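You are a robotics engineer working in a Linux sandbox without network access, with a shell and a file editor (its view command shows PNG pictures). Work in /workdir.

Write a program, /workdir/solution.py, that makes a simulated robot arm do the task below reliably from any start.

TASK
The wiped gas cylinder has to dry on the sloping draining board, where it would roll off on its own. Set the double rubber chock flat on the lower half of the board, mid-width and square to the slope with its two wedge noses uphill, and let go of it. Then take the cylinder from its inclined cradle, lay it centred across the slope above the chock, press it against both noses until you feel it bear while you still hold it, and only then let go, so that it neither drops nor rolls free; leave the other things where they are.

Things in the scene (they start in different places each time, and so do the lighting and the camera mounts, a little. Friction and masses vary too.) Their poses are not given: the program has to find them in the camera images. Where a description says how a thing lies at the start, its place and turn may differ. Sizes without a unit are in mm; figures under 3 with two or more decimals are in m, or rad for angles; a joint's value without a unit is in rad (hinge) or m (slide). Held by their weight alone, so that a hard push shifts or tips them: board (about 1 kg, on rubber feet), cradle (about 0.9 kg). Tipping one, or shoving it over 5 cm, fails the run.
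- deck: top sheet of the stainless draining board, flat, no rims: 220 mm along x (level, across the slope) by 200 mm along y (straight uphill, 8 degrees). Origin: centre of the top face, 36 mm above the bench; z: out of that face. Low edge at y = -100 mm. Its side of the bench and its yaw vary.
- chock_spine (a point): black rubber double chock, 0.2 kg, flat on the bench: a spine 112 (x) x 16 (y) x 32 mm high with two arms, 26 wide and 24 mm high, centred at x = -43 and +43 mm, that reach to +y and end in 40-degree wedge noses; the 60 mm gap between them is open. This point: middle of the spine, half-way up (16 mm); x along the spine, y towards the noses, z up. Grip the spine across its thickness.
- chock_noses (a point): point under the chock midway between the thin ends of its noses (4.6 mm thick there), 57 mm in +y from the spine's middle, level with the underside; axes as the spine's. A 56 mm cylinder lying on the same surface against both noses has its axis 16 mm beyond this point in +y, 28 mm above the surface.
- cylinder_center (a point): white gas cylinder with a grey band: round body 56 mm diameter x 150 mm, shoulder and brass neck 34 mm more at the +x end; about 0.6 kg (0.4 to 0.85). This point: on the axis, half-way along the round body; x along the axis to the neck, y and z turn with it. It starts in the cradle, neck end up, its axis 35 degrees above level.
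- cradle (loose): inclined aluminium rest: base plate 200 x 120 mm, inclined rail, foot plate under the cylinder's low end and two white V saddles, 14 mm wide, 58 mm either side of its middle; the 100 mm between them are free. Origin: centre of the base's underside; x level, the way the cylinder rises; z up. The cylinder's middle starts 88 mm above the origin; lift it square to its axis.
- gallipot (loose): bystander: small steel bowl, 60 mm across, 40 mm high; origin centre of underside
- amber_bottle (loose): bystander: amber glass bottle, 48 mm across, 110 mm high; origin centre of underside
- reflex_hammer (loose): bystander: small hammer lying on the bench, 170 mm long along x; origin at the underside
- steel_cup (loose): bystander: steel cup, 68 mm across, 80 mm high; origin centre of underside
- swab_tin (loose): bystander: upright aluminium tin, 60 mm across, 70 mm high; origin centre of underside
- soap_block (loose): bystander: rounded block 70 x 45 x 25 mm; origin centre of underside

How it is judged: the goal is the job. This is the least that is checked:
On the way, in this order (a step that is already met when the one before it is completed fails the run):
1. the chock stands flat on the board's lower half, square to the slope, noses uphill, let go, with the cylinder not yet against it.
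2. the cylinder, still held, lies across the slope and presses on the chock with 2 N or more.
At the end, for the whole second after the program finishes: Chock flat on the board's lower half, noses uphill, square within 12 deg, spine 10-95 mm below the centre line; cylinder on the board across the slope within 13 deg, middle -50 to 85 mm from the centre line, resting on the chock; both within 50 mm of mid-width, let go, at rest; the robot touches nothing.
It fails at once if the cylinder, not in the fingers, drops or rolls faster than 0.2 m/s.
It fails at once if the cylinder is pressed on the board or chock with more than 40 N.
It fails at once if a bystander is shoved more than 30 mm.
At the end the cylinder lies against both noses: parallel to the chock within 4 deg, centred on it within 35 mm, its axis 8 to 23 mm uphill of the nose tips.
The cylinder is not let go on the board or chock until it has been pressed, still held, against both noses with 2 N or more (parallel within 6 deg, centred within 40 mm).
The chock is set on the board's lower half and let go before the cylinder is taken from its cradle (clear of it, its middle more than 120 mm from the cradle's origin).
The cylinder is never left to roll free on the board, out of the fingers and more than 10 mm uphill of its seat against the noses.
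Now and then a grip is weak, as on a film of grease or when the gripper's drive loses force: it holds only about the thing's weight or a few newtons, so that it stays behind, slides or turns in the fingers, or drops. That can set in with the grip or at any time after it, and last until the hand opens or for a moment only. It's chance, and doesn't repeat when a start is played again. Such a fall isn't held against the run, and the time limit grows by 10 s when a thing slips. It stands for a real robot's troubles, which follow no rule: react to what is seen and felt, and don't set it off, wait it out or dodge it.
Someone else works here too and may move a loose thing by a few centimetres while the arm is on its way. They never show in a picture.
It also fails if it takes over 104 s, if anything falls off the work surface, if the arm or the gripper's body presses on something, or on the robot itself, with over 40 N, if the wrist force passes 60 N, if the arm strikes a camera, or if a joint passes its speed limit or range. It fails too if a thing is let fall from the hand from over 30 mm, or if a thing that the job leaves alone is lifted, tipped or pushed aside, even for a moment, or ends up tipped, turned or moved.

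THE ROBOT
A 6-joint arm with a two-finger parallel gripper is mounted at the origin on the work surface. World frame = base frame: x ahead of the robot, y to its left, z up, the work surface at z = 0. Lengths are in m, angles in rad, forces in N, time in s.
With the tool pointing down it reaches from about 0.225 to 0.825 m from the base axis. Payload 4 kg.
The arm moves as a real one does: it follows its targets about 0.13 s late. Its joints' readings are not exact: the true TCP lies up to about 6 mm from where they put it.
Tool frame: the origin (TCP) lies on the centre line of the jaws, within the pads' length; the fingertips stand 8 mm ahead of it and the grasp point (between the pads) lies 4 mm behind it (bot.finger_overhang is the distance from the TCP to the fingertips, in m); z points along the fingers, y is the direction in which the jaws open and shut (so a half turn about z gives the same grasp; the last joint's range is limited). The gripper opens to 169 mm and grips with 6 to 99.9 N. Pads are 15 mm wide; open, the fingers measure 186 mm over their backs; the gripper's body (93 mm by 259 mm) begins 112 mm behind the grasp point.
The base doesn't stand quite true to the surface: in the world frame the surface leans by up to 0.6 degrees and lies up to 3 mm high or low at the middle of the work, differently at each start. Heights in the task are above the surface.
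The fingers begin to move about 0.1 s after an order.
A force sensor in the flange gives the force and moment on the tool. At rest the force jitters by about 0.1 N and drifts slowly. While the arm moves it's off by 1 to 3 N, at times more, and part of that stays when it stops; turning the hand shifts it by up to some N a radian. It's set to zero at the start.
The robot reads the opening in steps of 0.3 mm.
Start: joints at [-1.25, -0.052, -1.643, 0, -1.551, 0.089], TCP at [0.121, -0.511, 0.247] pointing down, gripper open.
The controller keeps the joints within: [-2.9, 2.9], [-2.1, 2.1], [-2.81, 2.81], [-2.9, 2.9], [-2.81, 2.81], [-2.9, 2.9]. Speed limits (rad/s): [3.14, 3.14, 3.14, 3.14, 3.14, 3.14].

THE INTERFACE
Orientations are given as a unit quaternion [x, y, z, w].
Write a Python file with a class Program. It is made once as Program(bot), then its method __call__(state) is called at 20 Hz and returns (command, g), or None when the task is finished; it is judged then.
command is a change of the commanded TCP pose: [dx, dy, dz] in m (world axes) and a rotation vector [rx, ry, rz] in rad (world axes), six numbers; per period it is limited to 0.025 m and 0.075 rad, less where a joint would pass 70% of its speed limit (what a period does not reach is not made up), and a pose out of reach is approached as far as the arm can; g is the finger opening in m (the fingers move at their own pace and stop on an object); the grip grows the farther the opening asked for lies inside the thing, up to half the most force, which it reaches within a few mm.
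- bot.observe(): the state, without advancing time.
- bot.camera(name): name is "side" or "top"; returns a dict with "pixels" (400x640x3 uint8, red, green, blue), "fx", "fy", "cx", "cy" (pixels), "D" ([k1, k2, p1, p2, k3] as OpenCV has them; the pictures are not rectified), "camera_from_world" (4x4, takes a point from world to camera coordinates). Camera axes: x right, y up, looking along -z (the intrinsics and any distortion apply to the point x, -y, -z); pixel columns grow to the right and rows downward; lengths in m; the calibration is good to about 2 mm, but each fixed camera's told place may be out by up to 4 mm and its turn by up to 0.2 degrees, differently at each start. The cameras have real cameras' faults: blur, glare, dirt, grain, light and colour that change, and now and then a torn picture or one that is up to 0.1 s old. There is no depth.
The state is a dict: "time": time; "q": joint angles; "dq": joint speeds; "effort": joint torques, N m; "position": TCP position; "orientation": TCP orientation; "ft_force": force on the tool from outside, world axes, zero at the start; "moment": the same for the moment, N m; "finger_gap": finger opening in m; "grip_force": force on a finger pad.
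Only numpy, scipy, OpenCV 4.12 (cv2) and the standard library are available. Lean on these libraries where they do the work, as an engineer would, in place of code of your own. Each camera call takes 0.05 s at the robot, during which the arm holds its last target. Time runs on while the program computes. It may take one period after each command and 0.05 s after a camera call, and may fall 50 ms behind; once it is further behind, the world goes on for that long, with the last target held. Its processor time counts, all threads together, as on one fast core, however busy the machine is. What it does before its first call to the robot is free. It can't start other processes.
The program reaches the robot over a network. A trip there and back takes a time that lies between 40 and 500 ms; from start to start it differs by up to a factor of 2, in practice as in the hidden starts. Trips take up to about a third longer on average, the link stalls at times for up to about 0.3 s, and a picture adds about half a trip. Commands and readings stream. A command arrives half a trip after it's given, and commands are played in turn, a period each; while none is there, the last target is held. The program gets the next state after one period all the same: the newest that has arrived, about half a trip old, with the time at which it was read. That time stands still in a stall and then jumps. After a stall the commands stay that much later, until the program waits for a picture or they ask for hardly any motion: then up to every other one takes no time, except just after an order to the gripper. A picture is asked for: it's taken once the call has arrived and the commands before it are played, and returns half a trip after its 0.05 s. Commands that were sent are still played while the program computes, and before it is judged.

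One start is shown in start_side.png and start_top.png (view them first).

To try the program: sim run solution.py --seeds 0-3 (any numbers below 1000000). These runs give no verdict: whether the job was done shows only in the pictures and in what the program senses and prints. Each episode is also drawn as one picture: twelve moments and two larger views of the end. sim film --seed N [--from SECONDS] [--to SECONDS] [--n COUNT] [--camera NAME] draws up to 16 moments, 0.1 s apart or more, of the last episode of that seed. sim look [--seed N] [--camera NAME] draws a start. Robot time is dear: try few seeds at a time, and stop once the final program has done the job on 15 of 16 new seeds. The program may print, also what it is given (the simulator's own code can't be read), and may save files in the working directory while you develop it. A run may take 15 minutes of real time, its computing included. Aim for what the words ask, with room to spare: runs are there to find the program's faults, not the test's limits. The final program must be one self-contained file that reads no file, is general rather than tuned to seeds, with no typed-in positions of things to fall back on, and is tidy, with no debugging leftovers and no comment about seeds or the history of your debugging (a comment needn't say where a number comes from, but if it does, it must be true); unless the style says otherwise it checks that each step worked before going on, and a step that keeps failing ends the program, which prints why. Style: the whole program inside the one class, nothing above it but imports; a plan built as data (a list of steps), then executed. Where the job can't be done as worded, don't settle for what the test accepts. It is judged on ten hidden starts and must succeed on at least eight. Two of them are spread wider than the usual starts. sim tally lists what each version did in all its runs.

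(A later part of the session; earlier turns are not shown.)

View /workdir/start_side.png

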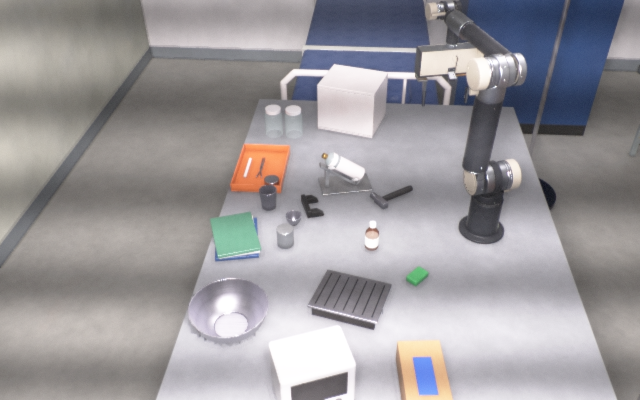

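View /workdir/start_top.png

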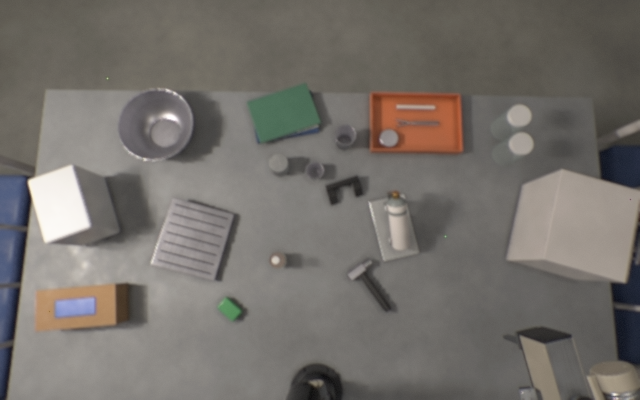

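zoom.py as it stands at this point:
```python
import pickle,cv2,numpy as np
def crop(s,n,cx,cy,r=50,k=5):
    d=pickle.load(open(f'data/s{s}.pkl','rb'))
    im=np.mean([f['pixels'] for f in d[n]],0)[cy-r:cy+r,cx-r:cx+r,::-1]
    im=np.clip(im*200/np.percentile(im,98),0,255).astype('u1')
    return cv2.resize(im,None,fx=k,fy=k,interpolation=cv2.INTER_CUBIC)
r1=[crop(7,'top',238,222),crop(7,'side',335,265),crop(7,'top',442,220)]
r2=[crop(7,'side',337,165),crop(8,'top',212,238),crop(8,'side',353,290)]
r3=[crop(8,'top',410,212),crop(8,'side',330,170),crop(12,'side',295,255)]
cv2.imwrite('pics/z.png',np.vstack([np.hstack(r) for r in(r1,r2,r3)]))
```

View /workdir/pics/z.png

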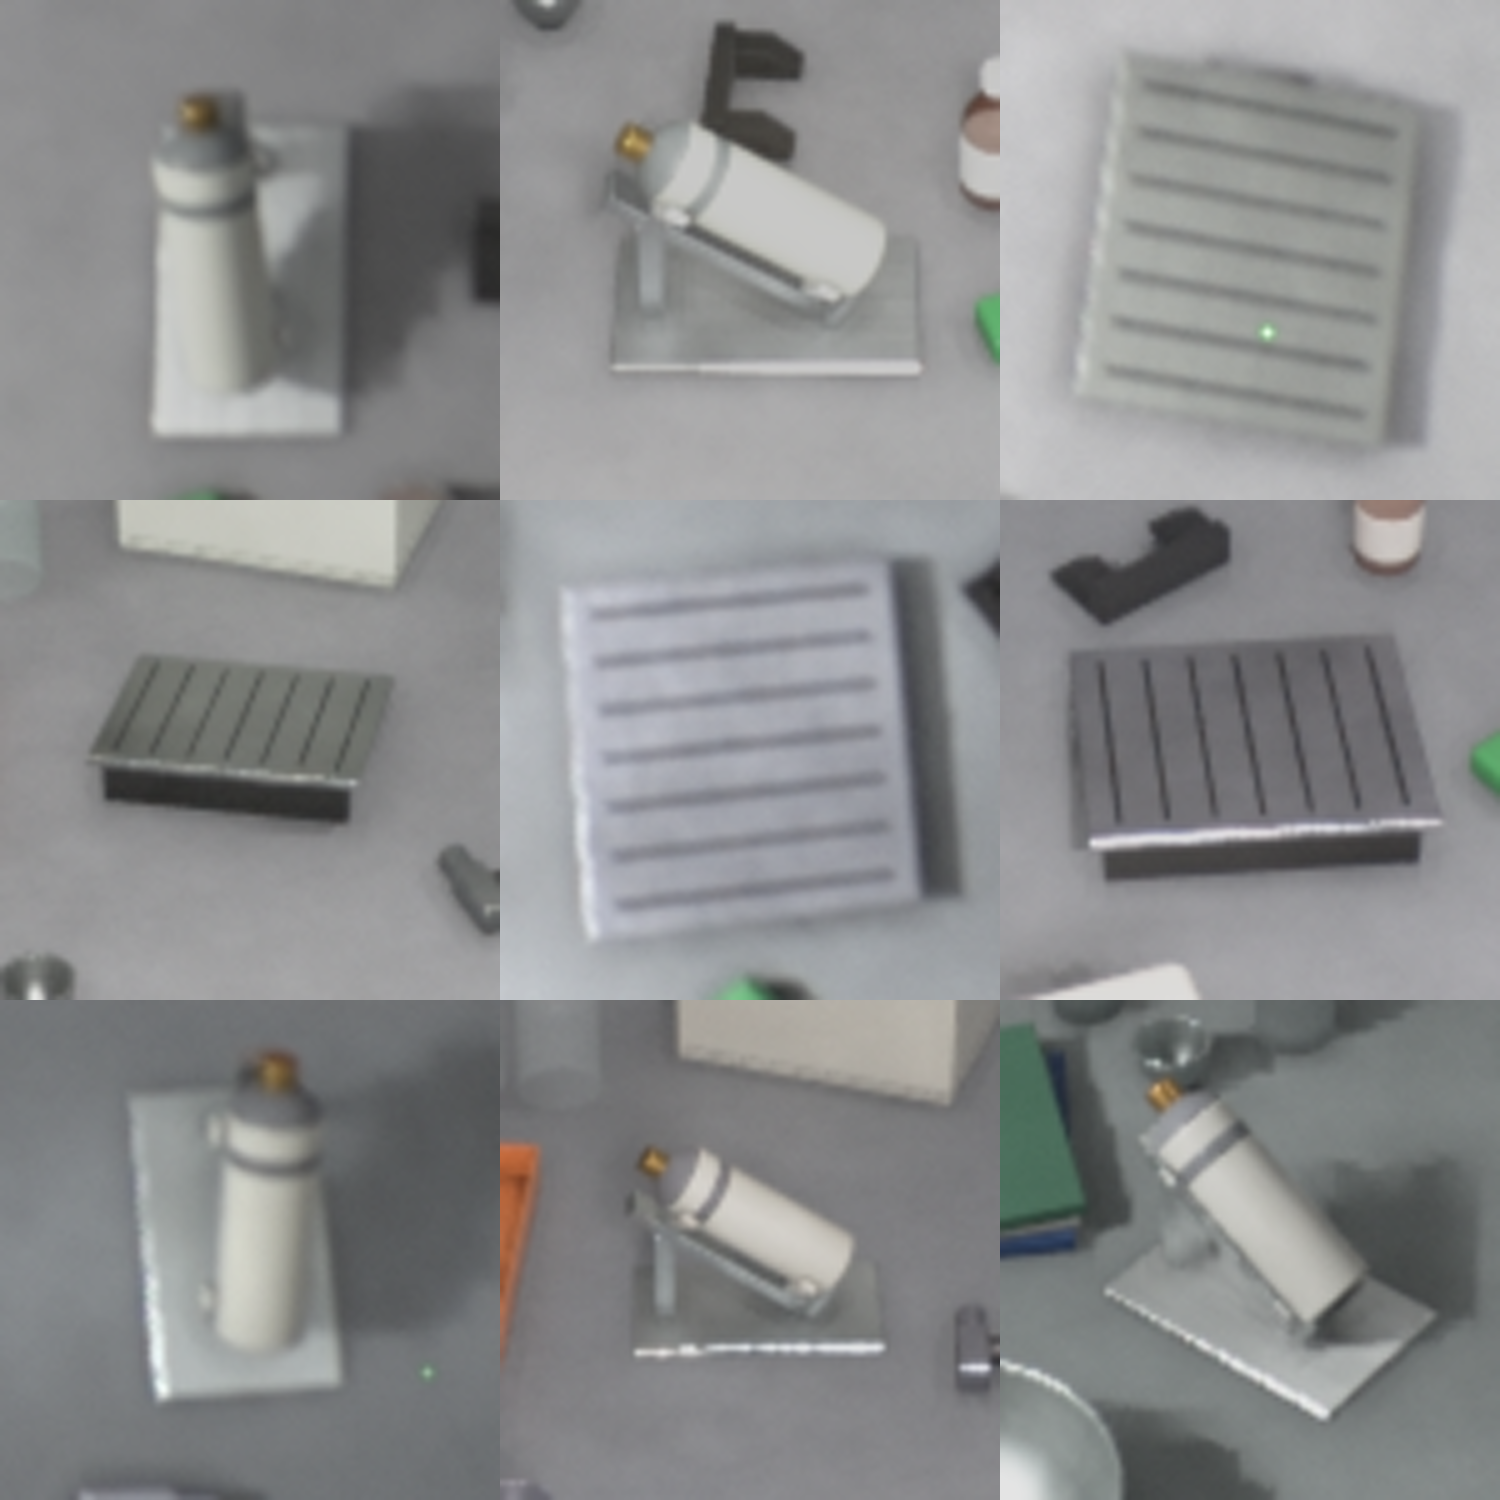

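```bash
cd /workdir; cat > m1.py <<'E'
import pickle,cv2,numpy as np
from scipy.optimize import minimize
from scipy.spatial.transform import Rotation as Ro
from scipy.ndimage import map_coordinates as mc
def view(s,n):
    d=pickle.load(open(f'data/s{s}.pkl','rb')); f=d[n][0]
    im=np.mean([g['pixels'] for g in d[n]],0).astype('f4')
    K=np.array([[f['fx'],0,f['cx']],[0,f['fy'],f['cy']],[0,0,1]])
    return cv2.undistort(im,K,f['D']),K@np.diag([1,-1,-1])@f['camera_from_world'][:3]
def pr(P,X): h=X@P[:,:3].T+P[:,3]; return h[...,:2]/h[...,2:]
def bp(P,uv,z):
    H=np.c_[P[:,0],P[:,1],P[:,2]*z+P[:,3]]; h=np.linalg.solve(H,[*uv,1]); return np.r_[h[:2]/h[2],z]
def patch(v,o,ex,ey,w=.13,h=.13,r=.0006):
    a,b=np.meshgrid(np.arange(-w,w,r),np.arange(h,-h,-r))
    uv=pr(v[1],o+a[...,None]*ex+b[...,None]*ey).astype('f4')
    im=cv2.remap(v[0],uv[...,0],uv[...,1],cv2.INTER_CUBIC)
    im=np.clip(im*220/np.percentile(im,99),0,255).astype('u1')[...,::-1].copy()
    for t in np.arange(-.12,.121,.02):
        p=int((t+w)/r); cv2.line(im,(p,0),(p,12 if abs(t)>1e-6 else 30),(0,0,255)); cv2.line(im,(0,p),(12 if abs(t)>1e-6 else 30,p),(0,0,255))
    return im
if __name__=='__main__':
  rows=[]
  for s,uv,yaw in((8,(210,238),np.pi+.07),(7,(442,220),-.15)):
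    V=[view(s,n) for n in('top','side')]
    o=bp(V[0][1],uv,.036)
    xs,ys=np.meshgrid(np.arange(-3,4)*1.,np.linspace(-.075,.075,20))
    def cost(p,v):
        R=Ro.from_euler('ZX',[p[2],np.radians(8)]).as_matrix()
        g=v[0].mean(2)
        def sm(dx):
            X=np.stack([xs*p[3]+dx,ys,0*xs],-1)@R.T+[p[0],p[1],.036]; u=pr(v[1],X); return mc(g,[u[...,1],u[...,0]],order=1).mean()
        return sm(0)-.5*(sm(.008)+sm(-.008))
    row=[]
    for v in V:
        r=min((minimize(cost,[o[0]+dx,o[1],yaw,.028],args=(v,),method='Nelder-Mead',options=dict(initial_simplex=np.array([o[0]+dx,o[1],yaw,.028])+np.r_[np.zeros((1,4)),np.diag([.004,.0001,.05,.001])])) for dx in(-.007,0,.007)),key=lambda r:r.fun)
        print(s,r.x,r.fun); R=Ro.from_euler('ZX',[r.x[2],np.radians(8)]).as_matrix()
        row.append(patch(v,np.r_[r.x[:2],.036],R[:,0],R[:,1]))
    rows.append(np.hstack(row))
  cv2.imwrite('pics/z.png',np.vstack(rows))
E
python3 m1.py
```

View /workdir/pics/z.png

```text
8 [0.45630487 0.33273953 3.26440861 0.03000068] -19.720237731933594
8 [0.45085019 0.33281999 3.32660474 0.03007946] -28.071861267089844
7 [ 0.52755372 -0.35362443 -0.13497795  0.02998246] -17.107933044433594
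7 [ 0.53221909 -0.35389364 -0.13952679  0.03003594] -21.82048797607422
```

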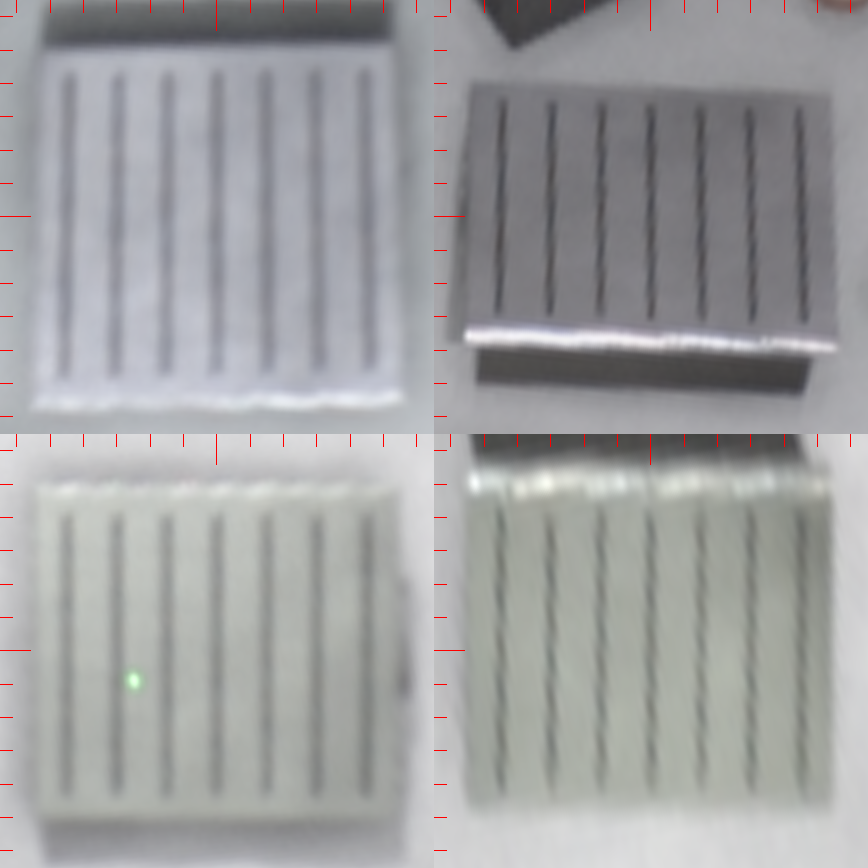

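```bash
cd /workdir; cat > m2.py <<'E'
from m1 import *
rows=[]
for s,ut,us in((7,(228,195),(312,243)),(8,(415,176),(311,153))):
    V=[view(s,n) for n in('top','side')]
    A=np.array([V[0][1][2]*ut[0]-V[0][1][0],V[0][1][2]*ut[1]-V[0][1][1],V[1][1][2]*us[0]-V[1][1][0],V[1][1][2]*us[1]-V[1][1][1]])
    X=np.linalg.lstsq(A[:,:3],-A[:,3],rcond=None)[0]; print(X)
    yaw={7:-.03,8:.07}[s]
    R=Ro.from_euler('ZY',[yaw,-np.radians(35)]).as_matrix(); o=X-.1*R[:,0]; print(o)
    row=[]
    for v in V:
        c=-np.linalg.solve(v[1][:,:3],v[1][:,3]); e=np.cross(c-o,R[:,0]); e/=np.linalg.norm(e)
        row.append(patch(v,o,R[:,0],e,h=.07,r=.0004))
    rows.append(np.hstack(row))
cv2.imwrite('pics/z.png',np.vstack(rows))
E
python3 m2.py
```

View /workdir/pics/z.png

```text
[0.57150985 0.2873946  0.14615538]
[0.4896315  0.28985168 0.08879774]
[ 0.63794911 -0.27661608  0.14824129]
[ 0.55623452 -0.28234547  0.09088365]
```

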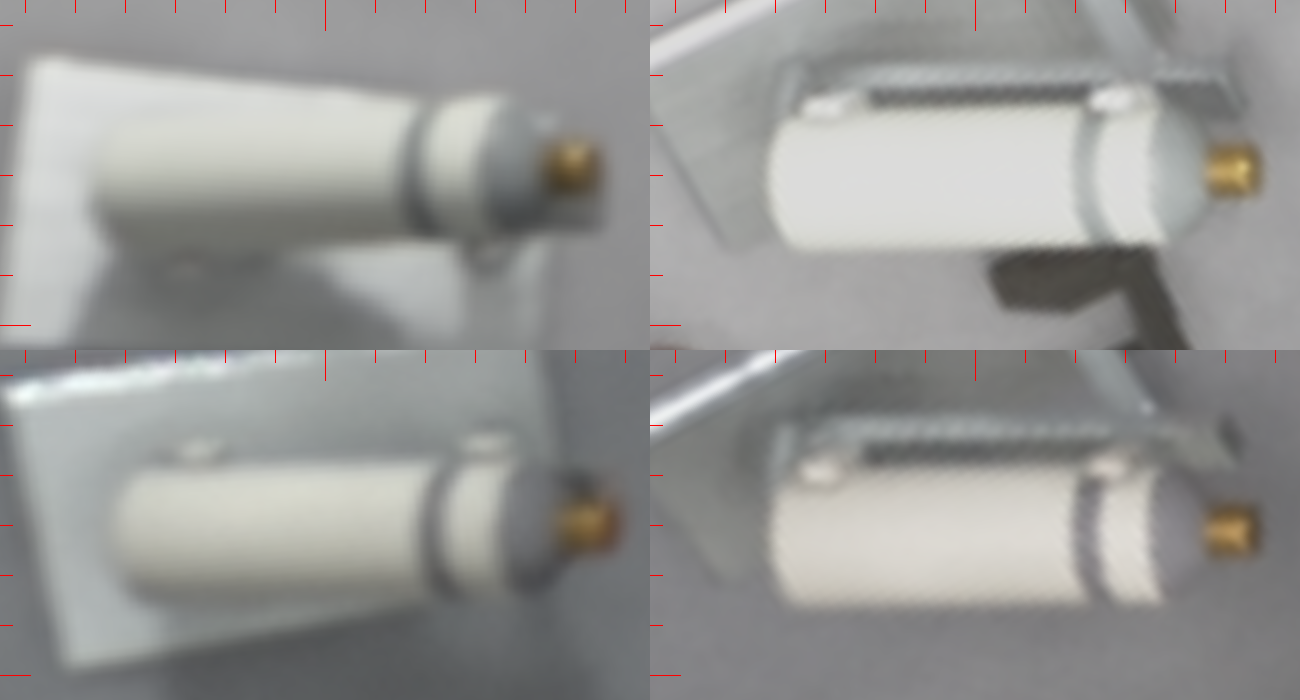

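```bash
cd /workdir; cat > head.py <<'E'
from types import SimpleNamespace

import cv2
import numpy as np
from scipy.spatial.transform import Rotation


class Program:
    """Chock a gas cylinder on a sloping draining board.

    Poses are 4x4 matrices in the world frame. The frame of the chock has its origin under the
    middle of the spine. Steps are generators that yield one command per period.
    """

    # Geometry of the things (m, rad).
    SLOPE = np.radians(8)
    DECK_HEIGHT = 0.036
    DECK_HALF = np.array([0.110, 0.100])
    GROOVES_X = 0.030 * np.arange(-3, 4)
    GROOVE_HALF = 0.086
    RADIUS = 0.028
    BAND_X = 0.050
    NECK_X = 0.100
    CRADLE_TILT = np.radians(35)
    CRADLE_HEIGHT = 0.088
    SEAT_Y = 0.073  # from the chock's spine to the axis of the seated cylinder

    # Where the top camera is searched: x and y ranges, and the size of a map cell.
    BENCH = ((0.15, 0.87), (-0.60, 0.60))
    CELL = 0.003

E
cat > vis.py <<'E'
    # ------------------------------------------------------------------ geometry

    @staticmethod
    def pose(xyz=(0, 0, 0), yaw=0.0, pitch=0.0, roll=0.0):
        T = np.eye(4)
        T[:3, :3] = Rotation.from_euler("ZYX", [yaw, pitch, roll]).as_matrix()
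        T[:3, 3] = xyz
        return T

    @staticmethod
    def apply(T, points):
        return np.asarray(points) @ T[:3, :3].T + T[:3, 3]

    @staticmethod
    def yaw_of(T):
        return np.arctan2(T[1, 0], T[0, 0])

    @staticmethod
    def wrap(angle):
        return (angle + np.pi) % (2 * np.pi) - np.pi

    @staticmethod
    def box(x, y, z):
        return np.array(np.meshgrid(x, y, z), float).reshape(3, -1).T

    def chock_pieces(self):
        """The chock as convex pieces: the spine and the two arms."""
        pieces = [self.box((-0.056, 0.056), (-0.008, 0.008), (0, 0.032))]
        profile = ((0.0, 0.0), (0.0, 0.024), (0.034, 0.024), (0.057, 0.0046), (0.057, 0.0))
        for side in (-1, 1):
            pieces.append(np.array([(side * x, y, z) for x in (0.030, 0.056) for y, z in profile]))
        return pieces

    # ------------------------------------------------------------------ pictures

    def make_view(self, frames):
        """Average and rectify frames; stack log brightness over log yellowness in one image."""
        f = frames[0]
        K = np.array([[f["fx"], 0, f["cx"]], [0, f["fy"], f["cy"]], [0, 0, 1]])
        rgb = np.mean([g["pixels"] for g in frames], axis=0, dtype=np.float32)
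        rgb = cv2.GaussianBlur(cv2.undistort(rgb, K, np.asarray(f["D"])), (0, 0), 0.7) + 8
        bright = np.log(rgb.mean(axis=2))
        yellow = np.log((rgb[..., 0] + rgb[..., 1]) / (2 * rgb[..., 2]))
        P = K @ np.diag([1, -1, -1]) @ np.asarray(f["camera_from_world"])[:3]
        return SimpleNamespace(bright=bright, yellow=yellow, stack=np.vstack([bright, yellow]),
                               P=P, eye=-np.linalg.solve(P[:, :3], P[:, 3]), focal=f["fx"], hidden=None)

    @staticmethod
    def project(P, points):
        h = points @ P[:, :3].T + P[:, 3]
        return h[..., :2] / h[..., 2:]

    @staticmethod
    def on_ray(view, point, plane, height):
        """Where the sight line through a point lies at a height above a plane."""
        ray, normal = point - view.eye, plane[:3, 2]
        return view.eye + ray * (height + normal @ (plane[:3, 3] - view.eye)) / (normal @ ray)

    def bench_map(self, view, image, height):
        """The image redrawn on a level plane; rows run along y and columns along x."""
        x, y = np.meshgrid(*(np.arange(*span, self.CELL) for span in self.BENCH))
        points = np.dstack([x, y, np.full_like(x, height)])
        uv = self.project(view.P, points).astype(np.float32)
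        return cv2.remap(image, uv, None, cv2.INTER_LINEAR, borderMode=cv2.BORDER_REPLICATE), points

    @staticmethod
    def peaks(response, count, spacing):
        local = response == cv2.dilate(response, np.ones((spacing, spacing), np.uint8))
        cells = np.argwhere(local)
        return [tuple(c) for c in cells[np.argsort(-response[local])[:count]]]

    def sweep(self, image, points, pattern, reach, yaws, count):
        """Match pattern(x, y) at every place and yaw; return the best (point, yaw) pairs."""
        n = int(reach / self.CELL)
        x, y = np.meshgrid(*[np.arange(-n, n + 1) * self.CELL] * 2)
        matches = []
        for yaw in yaws:
            c, s = np.cos(yaw), np.sin(yaw)
            template = cv2.GaussianBlur(pattern(c * x + s * y, c * y - s * x).astype(np.float32), (0, 0), 0.8)
            matches.append(cv2.matchTemplate(image, template, cv2.TM_CCOEFF_NORMED))
        matches = np.array(matches)
        return [(points[r + n, c + n], yaws[matches[:, r, c].argmax()])
                for r, c in self.peaks(matches.max(axis=0), count, 7)]

    # ------------------------------------------------------------------ appearance models
    # A model lists groups of point pairs in the thing's frame, as seen from the point `eye`:
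    # (lighter points, darker points, weight, typical contrast, image channel, either sign counts)

    def deck_model(self, eye, pixel):
        grooves = self.box(self.GROOVES_X, np.linspace(-0.075, 0.075, 9), [0])
        ends = self.box(self.GROOVES_X, (-self.GROOVE_HALF, self.GROOVE_HALF), [0])
        outward = np.sign(ends) * (0, 0.006, 0)
        beside = np.array([0.008, 0, 0])
        return [(np.vstack([grooves - beside, grooves + beside]), np.vstack([grooves, grooves]), 0.7, 0.15, 0, False),
                (ends + outward, ends - outward, 0.3, 0.15, 0, False)]

    def chock_model(self, eye, pixel):
        ahead = -eye / np.linalg.norm(eye)
        right = np.cross(ahead, (1.0, 0.0, 0.0) if abs(ahead[0]) < 0.9 else (0.0, 1.0, 0.0))
        right /= np.linalg.norm(right)
        basis = np.array([right, np.cross(ahead, right)])
        pieces = self.chock_pieces()
        flat = [(p @ basis.T / pixel).astype(np.float32) for p in pieces]
        hulls = [cv2.convexHull(f, returnPoints=False).ravel() for f in flat]
        edges, normals = [], []
        for piece, uv, hull in zip(pieces, flat, hulls):
            for i, j in zip(hull, np.roll(hull, -1)):
                length = np.linalg.norm(uv[j] - uv[i])
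                count = round(length / 2)
                for t in (np.arange(count) + 0.5) / max(count, 1):
                    normal = np.array([uv[j, 1] - uv[i, 1], uv[i, 0] - uv[j, 0]]) / length
                    outside = (uv[i] + t * (uv[j] - uv[i]) + 1.5 * normal).tolist()
                    if all(cv2.pointPolygonTest(f[h], outside, False) < 0 for f, h in zip(flat, hulls)):
                        edges.append(piece[i] + t * (piece[j] - piece[i]))
                        normals.append(1.4 * pixel * normal @ basis)
        edges, normals = np.array(edges), np.array(normals)
        return [(edges + normals, edges - normals, 1.0, 0.6, 0, False)]

    def cylinder_model(self, eye, pixel):
        axis = np.array([1.0, 0, 0])
        near = eye * (0, 1, 1) / np.linalg.norm(eye[1:])
        across = np.array([0, -near[2], near[1]])

        def ring(x, radius, angles):
            return x * axis + radius * (np.outer(np.cos(angles), near) + np.outer(np.sin(angles), across))

        r, d = self.RADIUS, 1.3 * pixel
        arc = np.linspace(-1, 1, 9)
        base_arc = arc + np.pi * (eye[0] < 0)
        along = np.outer(np.tile(np.linspace(-0.068, 0.038, 12), 2), axis)
        sides = np.outer(np.repeat([-1, 1], 12), across)
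        turn = np.arange(12) * np.pi / 6
        halo = np.outer(np.cos(turn), across) + np.outer(np.sin(turn), np.cross(across, eye / np.linalg.norm(eye)))
        neck = self.NECK_X * axis
        return [(along + (r - d) * sides, along + (r + d) * sides, 0.35, 0.25, 0, True),
                (ring(d - 0.075, r, base_arc), ring(-d - 0.075, r, base_arc), 0.1, 0.25, 0, True),
                (np.vstack([ring(self.BAND_X + s, r, arc) for s in (-0.011, 0.011)]),
                 np.vstack([ring(self.BAND_X, r, arc)] * 2), 0.2, 0.25, 0, False),
                (ring(0.069, r, arc), ring(0.081, r - 0.003, arc), 0.1, 0.25, 0, False),
                (neck + 0.005 * halo, neck + 0.016 * halo, 0.25, 0.3, 1, False)]

    # ------------------------------------------------------------------ model fitting

    def features(self, model, T, view):
        """A model's pairs for one pose and view, without those that the robot hides."""
        eye = self.apply(np.linalg.inv(T), view.eye)
        groups = model(eye, np.linalg.norm(eye) / view.focal)
        pairs = np.stack([np.vstack([g[k] for g in groups]) for k in (0, 1)])
        traits = np.vstack([np.tile([g[2] / len(g[0]), *g[3:]], (len(g[0]), 1)) for g in groups])
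        if view.hidden is not None:
            uv = np.clip(self.project(view.P, self.apply(T, pairs)).round().astype(int), 0,
                         np.array(view.hidden.shape[::-1]) - 1)
            traits[view.hidden[uv[..., 1], uv[..., 0]].any(axis=0), 0] = 0
        weight, contrast, channel, either = traits.T
        return SimpleNamespace(pairs=pairs, weight=weight, contrast=contrast,
                               row=channel * len(view.bright), flip=np.where(either, -0.5, 1.0))

    @staticmethod
    def agreement(feat, view, poses, shifts):
        """How well a view shows the features, for many poses and image shifts at once."""
        P = view.P @ poses
        h = P[:, :, :3] @ feat.pairs.reshape(-1, 3).T + P[:, :, 3:]
        u = h[:, 0] / h[:, 2] + shifts[:, :1]
        v = np.clip(h[:, 1] / h[:, 2] + shifts[:, 1:], 0, len(view.bright) - 1) + np.tile(feat.row, 2)
        values = cv2.remap(view.stack, u.astype(np.float32), v.astype(np.float32), cv2.INTER_LINEAR,
                           borderMode=cv2.BORDER_REPLICATE)
        lighter, darker = np.split(values, 2, axis=1)
        d = lighter - darker
        d = np.maximum(d, d * feat.flip)
        return (d / (abs(d) + feat.contrast)) @ feat.weight

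    def fit(self, model, T, views, axes, spread, shift=(0.0, 0.0), shift_spread=0.0, rounds=9, samples=160):
        """Cross-entropy search for the pose that best explains the views (top, side).

        spread gives the first steps along and about the columns of axes. The side view may be
        shifted by some pixels, which takes up the disagreement of the two calibrations.
        """
        sigma = np.r_[spread, shift_spread, shift_spread]
        root, shift = np.diag(sigma), np.array(shift, float)
        start = shift.copy()
        for k in range(rounds):
            if k % 3 == 0:
                feats = [self.features(model, T, view) for view in views]
            steps = self.random.standard_normal((samples, 8)) @ root.T * (sigma > 0)
            steps[0] = 0
            poses = np.tile(T, (samples, 1, 1))
            poses[:, :3, 3] += steps[:, :3] @ axes.T
            poses[:, :3, :3] = Rotation.from_rotvec(steps[:, 3:6] @ axes.T).as_matrix() @ T[:3, :3]
            shifts = shift + steps[:, 6:]
            scores = np.array([self.agreement(f, view, poses, s)
                               for f, view, s in zip(feats, views, (0 * shifts, shifts))])
            order = np.argsort(0.001 * ((shifts - start) ** 2).sum(axis=1) - scores.sum(axis=0))
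            best = order[0]
            T, shift = poses[best], shifts[best]
            elite = steps[order[:samples // 10]] - steps[best]
            root = np.linalg.cholesky(0.6 * elite.T @ elite / len(elite) + 0.1 * root @ root.T + 1e-12 * np.eye(8))
        visible = np.array([f.weight.sum() for f in feats])
        return SimpleNamespace(T=T, shift=shift, scores=scores[:, best], visible=visible,
                               score=scores[:, best].sum() / max(visible.sum(), 0.3))

    def best_fit(self, model, guesses, views):
        """Fit each guess (pose, the plane it rests on) roughly, then the best one finely."""
        rough = [(self.fit(model, T, views, plane[:3, :3], (0.004, 0.004, 0, 0, 0, 0.06),
                           shift_spread=1.5, rounds=6, samples=100), plane) for T, plane in guesses]
        found, plane = max(rough, key=lambda r: r[0].score)
        found = self.fit(model, found.T, views, plane[:3, :3], (0.002, 0.002, 0, 0, 0, 0.02), found.shift, 1.0)
        found.plane = plane
        return found

    def supports(self, top, point, height, deck):
        """The planes on which a thing seen in the direction of a point may rest."""
        planes = [np.eye(4)]
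        if deck is not None:
            local = self.apply(np.linalg.inv(deck), self.on_ray(top, point, deck, height))
            if np.all(abs(local[:2]) < self.DECK_HALF + 0.03):
                planes.append(deck)
        return planes

    def resting(self, plane, point, offset, yaw, pitch=0.0):
        """The pose, turned on a plane, that puts a thing's own point `offset` at a world point."""
        T = plane @ self.pose(yaw=yaw - self.yaw_of(plane), pitch=pitch)
        T[:3, 3] = point - T[:3, :3] @ offset
        return T

    def find_deck(self, views):
        top = views[0]
        image, points = self.bench_map(top, top.bright, self.DECK_HEIGHT)
        ridges = np.clip(image - cv2.medianBlur(image, 5), -0.08, 0.02)

        def pattern(x, y):
            return -1.0 * (abs(x[..., None] - self.GROOVES_X).min(axis=-1) < 0.003) * (abs(y) < self.GROOVE_HALF)

        found = self.sweep(ridges, points, pattern, 0.12, np.radians(np.arange(0, 180, 4)), 3)
        guesses = [(self.pose(point, yaw + half_turn, roll=self.SLOPE), np.eye(4))
                   for point, yaw in found for half_turn in (0, np.pi)]
        return self.best_fit(self.deck_model, guesses, views)

    def find_chock(self, views, deck):
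        top = views[0]
        centre = np.array([0, 0.024, 0.022])
        image, points = self.bench_map(top, top.bright, centre[2])

        def pattern(x, y):
            y = y + centre[1]
            return -1.0 * (abs(x) < 0.056) * (y > -0.008) * np.where(abs(x) > 0.030, y < 0.057, y < 0.008)

        guesses = [(self.resting(plane, self.on_ray(top, point, plane, centre[2]), centre, yaw), plane)
                   for point, yaw in self.sweep(image, points, pattern, 0.072, np.radians(np.arange(0, 360, 10)), 5)
                   for plane in self.supports(top, point, centre[2], deck)]
        return self.best_fit(self.chock_model, guesses, views)

    def find_cylinder(self, views, deck):
        """Try every way of resting around each small yellow spot, taken as the brass neck."""
        top = views[0]
        image, points = self.bench_map(top, top.yellow, self.CRADLE_HEIGHT)
        spots = cv2.GaussianBlur(cv2.morphologyEx(image, cv2.MORPH_TOPHAT, np.ones((13, 13), np.uint8)), (0, 0), 2)
        neck = np.array([self.NECK_X, 0, 0])
        cradled = (np.eye(4), self.CRADLE_HEIGHT + self.NECK_X * np.sin(self.CRADLE_TILT), -self.CRADLE_TILT)
        yaws = np.radians(np.arange(0, 360, 8))
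        guesses = []
        for cell in self.peaks(spots, 5, 9):
            lying = [(plane, self.RADIUS, 0.0) for plane in self.supports(top, points[cell], self.RADIUS, deck)]
            for plane, height, pitch in [cradled] + lying:
                point = self.on_ray(top, points[cell], plane, height)
                poses = np.array([self.resting(plane, point, neck, yaw, pitch) for yaw in yaws])
                feat = self.features(self.cylinder_model, poses[0], top)
                scores = self.agreement(feat, top, poses, np.zeros((len(yaws), 2)))
                guesses += [(scores[i], poses[i], plane) for i in np.argsort(-scores)[:2]]
        guesses.sort(key=lambda g: -g[0])
        return self.best_fit(self.cylinder_model, [g[1:] for g in guesses[:8]], views)
E
cat > tv.py <<'E'
import pickle,cv2,numpy as np,time,sys
cv2.setNumThreads(1)
exec(open('head.py').read()+open('vis.py').read())
p=Program(); p.random=np.random.default_rng(0)
NF=int(sys.argv[1]); tiles=[]
def tile(p,model,f,v,fr,sh,r=42,k=3):
    ft=p.features(model,f.T,v); c=(p.project(v.P,f.T[:3,3])+sh).astype(int)
    im=np.exp(v.bright); im=cv2.getRectSubPix(im,(2*r+1,2*r+1),(float(c[0]),float(c[1]))); im=np.clip(im*230/im.max(),0,255).astype('u1')
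    im=cv2.cvtColor(cv2.resize(im,None,fx=k,fy=k,interpolation=cv2.INTER_CUBIC),cv2.COLOR_GRAY2BGR)
    X=ft.pairs.mean(0) if model!=p.deck_model else ft.pairs[1]
    for u in p.project(v.P,p.apply(f.T,X))+sh:
        cv2.circle(im,tuple(((u-c+r+.5)*k-.5).round().astype(int).tolist()),1,(0,0,255),-1)
    return im
for s in range(20):
    d=pickle.load(open(f'data/s{s}.pkl','rb'))
    t=[time.process_time()]
    V=[p.make_view(d[n][:NF]) for n in('top','side')];t.append(time.process_time())
    D=p.find_deck(V);t.append(time.process_time()); C=p.find_chock(V,D.T);t.append(time.process_time()); Y=p.find_cylinder(V,D.T);t.append(time.process_time())
    print(s,*['| %s %4.0f %s %s'%((f.T[:3,3]*1000).round().astype(int),np.degrees(p.yaw_of(f.T)),f.scores.round(2),f.shift.round(1)) for f in(D,C,Y)])
    tiles.append(np.hstack([tile(p,m,f,v,None,sh) for m,f in((p.deck_model,D),(p.chock_model,C),(p.cylinder_model,Y)) for v,sh in zip(V,(0,f.shift))]))
print(np.diff(t))
for b in range(4): cv2.imwrite(f'pics/z{b}.png',np.vstack(tiles[b*5:b*5+5]))
E
OMP_NUM_THREADS=1 python3 tv.py 1;OMP_NUM_THREADS=1 python3 tv.py 2
```

```text
0 | [ 449 -345   36]   13 [0.37 0.37] [-0.  -1.3] | [469  -4   0]  163 [0.35 0.5 ] [-0.6 -0.8] | [556 405  88]   -3 [0.38 0.47] [-0.5 -1.1]
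1 | [515 299  36]  -14 [0.39 0.57] [ 3.  -0.8] | [501 -37   0]   50 [0.27 0.52] [1.8 1. ] | [ 552 -281   88]   23 [0.39 0.51] [2. 1.]
2 | [487 175  36]  -12 [0.48 0.57] [-1.4  1. ] | [594 -60   0]   31 [0.37 0.48] [-1.8  1.9] | [ 625 -276   88]    3 [0.48 0.59] [-1.7  1.7]
3 | [ 614 -300   36]    2 [0.45 0.48] [ 0.5 -1. ] | [627  44   0]   56 [0.36 0.45] [ 0.3 -0. ] | [511 258  88]  -28 [0.39 0.59] [ 0.8 -0.9]
4 | [529 392  36]  -12 [0.46 0.54] [-0.6  1. ] | [562  98   0]  -79 [0.4  0.53] [-1.5  1.6] | [ 562 -320   88]  -28 [0.4  0.52] [-0.8  0.2]
5 | [ 533 -347   36]   -6 [0.44 0.44] [-0.9  0.7] | [529 107   0]  -94 [0.31 0.48] [-0.9  1.2] | [545 374  88]  -10 [0.33 0.49] [ 0.  -0.5]
6 | [506 352  36]   -4 [0.46 0.61] [-0.8 -1.2] | [523 143   0] -173 [0.4  0.51] [-0.5 -0.1] | [ 546 -285   88]  -12 [0.46 0.56] [ 0.3 -0.7]
7 | [ 527 -354   36]   -8 [0.46 0.43] [-1.1 -0.1] | [531  87   0]   89 [0.36 0.42] [-1.3  0.2] | [488 295  88]   -3 [0.41 0.51] [-1.3 -1.8]
8 | [456 336  36]    8 [0.48 0.58] [ 1.5 -1.3] | [521 161   0] -139 [0.41 0.46] [ 1.2 -0.6] | [ 562 -288   88]    7 [0.44 0.55] [ 1.2 -1.2]
9 | [ 506 -189   36]    8 [0.45 0.46] [-0.1  2.4] | [641 -43   0]  136 [0.38 0.38] [-0.2  3.2] | [496 152  88]   -8 [0.31 0.58] [0.3 2.9]
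10 | [617 233  36]  -10 [0.44 0.41] [0.9 1.5] | [445  -1   0]  -43 [0.38 0.3 ] [-0.   1.8] | [ 474 -366   88]   14 [0.47 0.49] [0.4 1.9]
11 | [582 242  36]  -14 [0.33 0.51] [-2.5  0.6] | [457  -5   0]  155 [0.33 0.49] [-2.8  1.1] | [ 495 -350   88]  -38 [0.36 0.51] [-1.7 -0.1]
12 | [ 606 -284   36]   -9 [0.47 0.44] [-1.7 -0.8] | [471 -76   0]   90 [0.42 0.52] [-1.5 -0.4] | [647 259  88]  -35 [0.37 0.52] [-0.7 -1. ]
13 | [ 597 -237   36]   -7 [0.46 0.49] [ 1.6 -0. ] | [499  62   0]   -0 [0.36 0.51] [ 1.6 -0.1] | [ 670 -178   28]  -12 [0.25 0.24] [1.6 0.9]
14 | [ 588 -284   36]   10 [0.43 0.45] [-1.3 -1.4] | [451 -55   0] -144 [0.37 0.51] [-1.6 -0.2] | [477 211  88]  -14 [0.36 0.6 ] [-1.7 -0.7]
15 | [490 351  36]  -13 [0.47 0.6 ] [1.1 0.4] | [ 614 -118    0]  -84 [0.38 0.27] [0.5 1.4] | [ 495 -328   88]   10 [0.4  0.54] [1.2 1.4]
16 | [ 515 -414   36]   -5 [0.45 0.4 ] [-2.4 -1.3] | [578 -61   0]  158 [0.41 0.54] [-2.5 -0.7] | [526 319  88]   -3 [0.35 0.52] [-2.  -1.2]
17 | [548 294  36]  175 [0.41 0.45] [-2.6  1.3] | [428   0   0] -119 [0.4  0.49] [-1.6 -1.7] | [ 592 -284   88]   20 [0.5  0.54] [-1.4 -1.9]
18 | [ 537 -167   36]  -12 [0.47 0.43] [0.  1.5] | [552  90   0]   92 [0.36 0.26] [-0.4  1.5] | [520 261  88]   -8 [0.33 0.54] [0.2 1.3]
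19 | [ 569 -259   36]  -13 [0.44 0.41] [-1.2 -0.9] | [443  79   0]    6 [0.34 0.46] [-1.7 -0.4] | [569 221  88]  -33 [0.44 0.49] [-0.1 -2.6]
[0.02064097 0.12712754 0.11181066 0.0571565 ]
0 | [ 449 -346   36]   13 [0.37 0.37] [ 0.  -1.2] | [469  -4   0]  163 [0.35 0.5 ] [-0.6 -0.8] | [556 405  88]   -3 [0.38 0.47] [-0.5 -1.1]
1 | [515 300  36]  -14 [0.39 0.57] [ 3.  -0.8] | [501 -37   0]   50 [0.27 0.52] [1.9 1. ] | [ 553 -282   88]   23 [0.39 0.51] [1.9 1. ]
2 | [487 175  36]  -12 [0.49 0.57] [-1.4  1. ] | [594 -60   0]   31 [0.37 0.49] [-1.8  1.9] | [ 625 -276   88]    3 [0.48 0.59] [-1.7  1.7]
3 | [ 614 -300   36]    2 [0.45 0.48] [ 0.5 -1.1] | [626  44   0]   56 [0.36 0.46] [0.3 0. ] | [511 258  88]  -28 [0.39 0.59] [ 0.9 -1. ]
4 | [529 392  36]  -12 [0.46 0.54] [-0.7  0.9] | [562  98   0]  -79 [0.4  0.53] [-1.5  1.5] | [ 562 -320   88]  -29 [0.39 0.52] [-0.8  0.2]
5 | [ 533 -347   36]   -6 [0.44 0.44] [-0.9  0.7] | [529 107   0]  -94 [0.31 0.48] [-0.8  1.2] | [545 374  88]  -10 [0.33 0.49] [ 0.  -0.4]
6 | [507 352  36]   -4 [0.46 0.61] [-0.8 -1.3] | [523 143   0] -173 [0.39 0.51] [-0.4 -0.1] | [ 546 -286   88]  -12 [0.46 0.56] [ 0.2 -0.6]
7 | [ 527 -354   36]   -8 [0.46 0.42] [-1.1  0. ] | [531  87   0]   89 [0.36 0.42] [-1.3  0.2] | [488 296  88]   -4 [0.41 0.51] [-1.3 -1.9]
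8 | [456 336  36]    8 [0.48 0.58] [ 1.5 -1.3] | [521 162   0] -140 [0.41 0.47] [ 1.1 -0.7] | [ 562 -288   88]    7 [0.44 0.55] [ 1.2 -1.2]
9 | [ 506 -189   36]    8 [0.45 0.46] [-0.2  2.4] | [642 -43   0]  136 [0.38 0.38] [-0.1  3.2] | [496 152  88]   -8 [0.31 0.58] [0.3 2.9]
10 | [617 232  36]  -10 [0.44 0.41] [0.9 1.5] | [445  -1   0]  -43 [0.38 0.3 ] [-0.1  1.9] | [ 474 -366   88]   14 [0.47 0.49] [0.3 2. ]
11 | [582 242  36]  -14 [0.34 0.51] [-2.6  0.6] | [457  -5   0]  155 [0.33 0.49] [-2.8  1.1] | [ 494 -350   88]  -39 [0.38 0.48] [-1.8 -0.1]
12 | [ 606 -284   36]   -9 [0.47 0.44] [-1.7 -0.8] | [470 -76   0]   90 [0.42 0.52] [-1.6 -0.4] | [647 259  88]  -35 [0.37 0.52] [-0.7 -1. ]
13 | [ 597 -238   36]   -7 [0.46 0.49] [ 1.6 -0. ] | [499  62   0]   -0 [0.35 0.51] [ 1.6 -0.2] | [504 334  88]   -4 [0.31 0.51] [ 2.3 -1.1]
14 | [ 588 -284   36]   10 [0.43 0.45] [-1.3 -1.3] | [452 -55   0] -144 [0.37 0.51] [-1.5 -0.2] | [477 211  88]  -14 [0.36 0.61] [-1.7 -0.7]
15 | [490 351  36]  -13 [0.47 0.6 ] [1.1 0.3] | [ 614 -118    0]  -84 [0.38 0.27] [0.5 1.4] | [ 495 -328   88]   10 [0.41 0.54] [1.2 1.4]
16 | [ 515 -414   36]   -5 [0.45 0.4 ] [-2.5 -1.2] | [577 -61   0]  158 [0.41 0.54] [-2.7 -0.7] | [526 319  88]   -3 [0.35 0.52] [-2.  -1.3]
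17 | [548 295  36]  175 [0.41 0.46] [-2.6  1.2] | [428   0   0] -119 [0.4  0.49] [-1.6 -1.7] | [ 592 -284   88]   20 [0.5  0.54] [-1.4 -1.9]
18 | [ 537 -167   36]  -12 [0.47 0.43] [0.  1.5] | [552  90   0]   92 [0.36 0.27] [-0.3  1.5] | [520 261  88]   -8 [0.33 0.53] [0.2 1.3]
19 | [ 569 -259   36]  -13 [0.44 0.41] [-1.2 -1. ] | [443  79   0]    6 [0.34 0.47] [-1.6 -0.4] | [569 221  88]  -34 [0.44 0.47] [-0.2 -2.4]
[0.021249   0.13078933 0.11235961 0.06168742]
```

View /workdir/pics/z0.png

View /workdir/pics/z3.png

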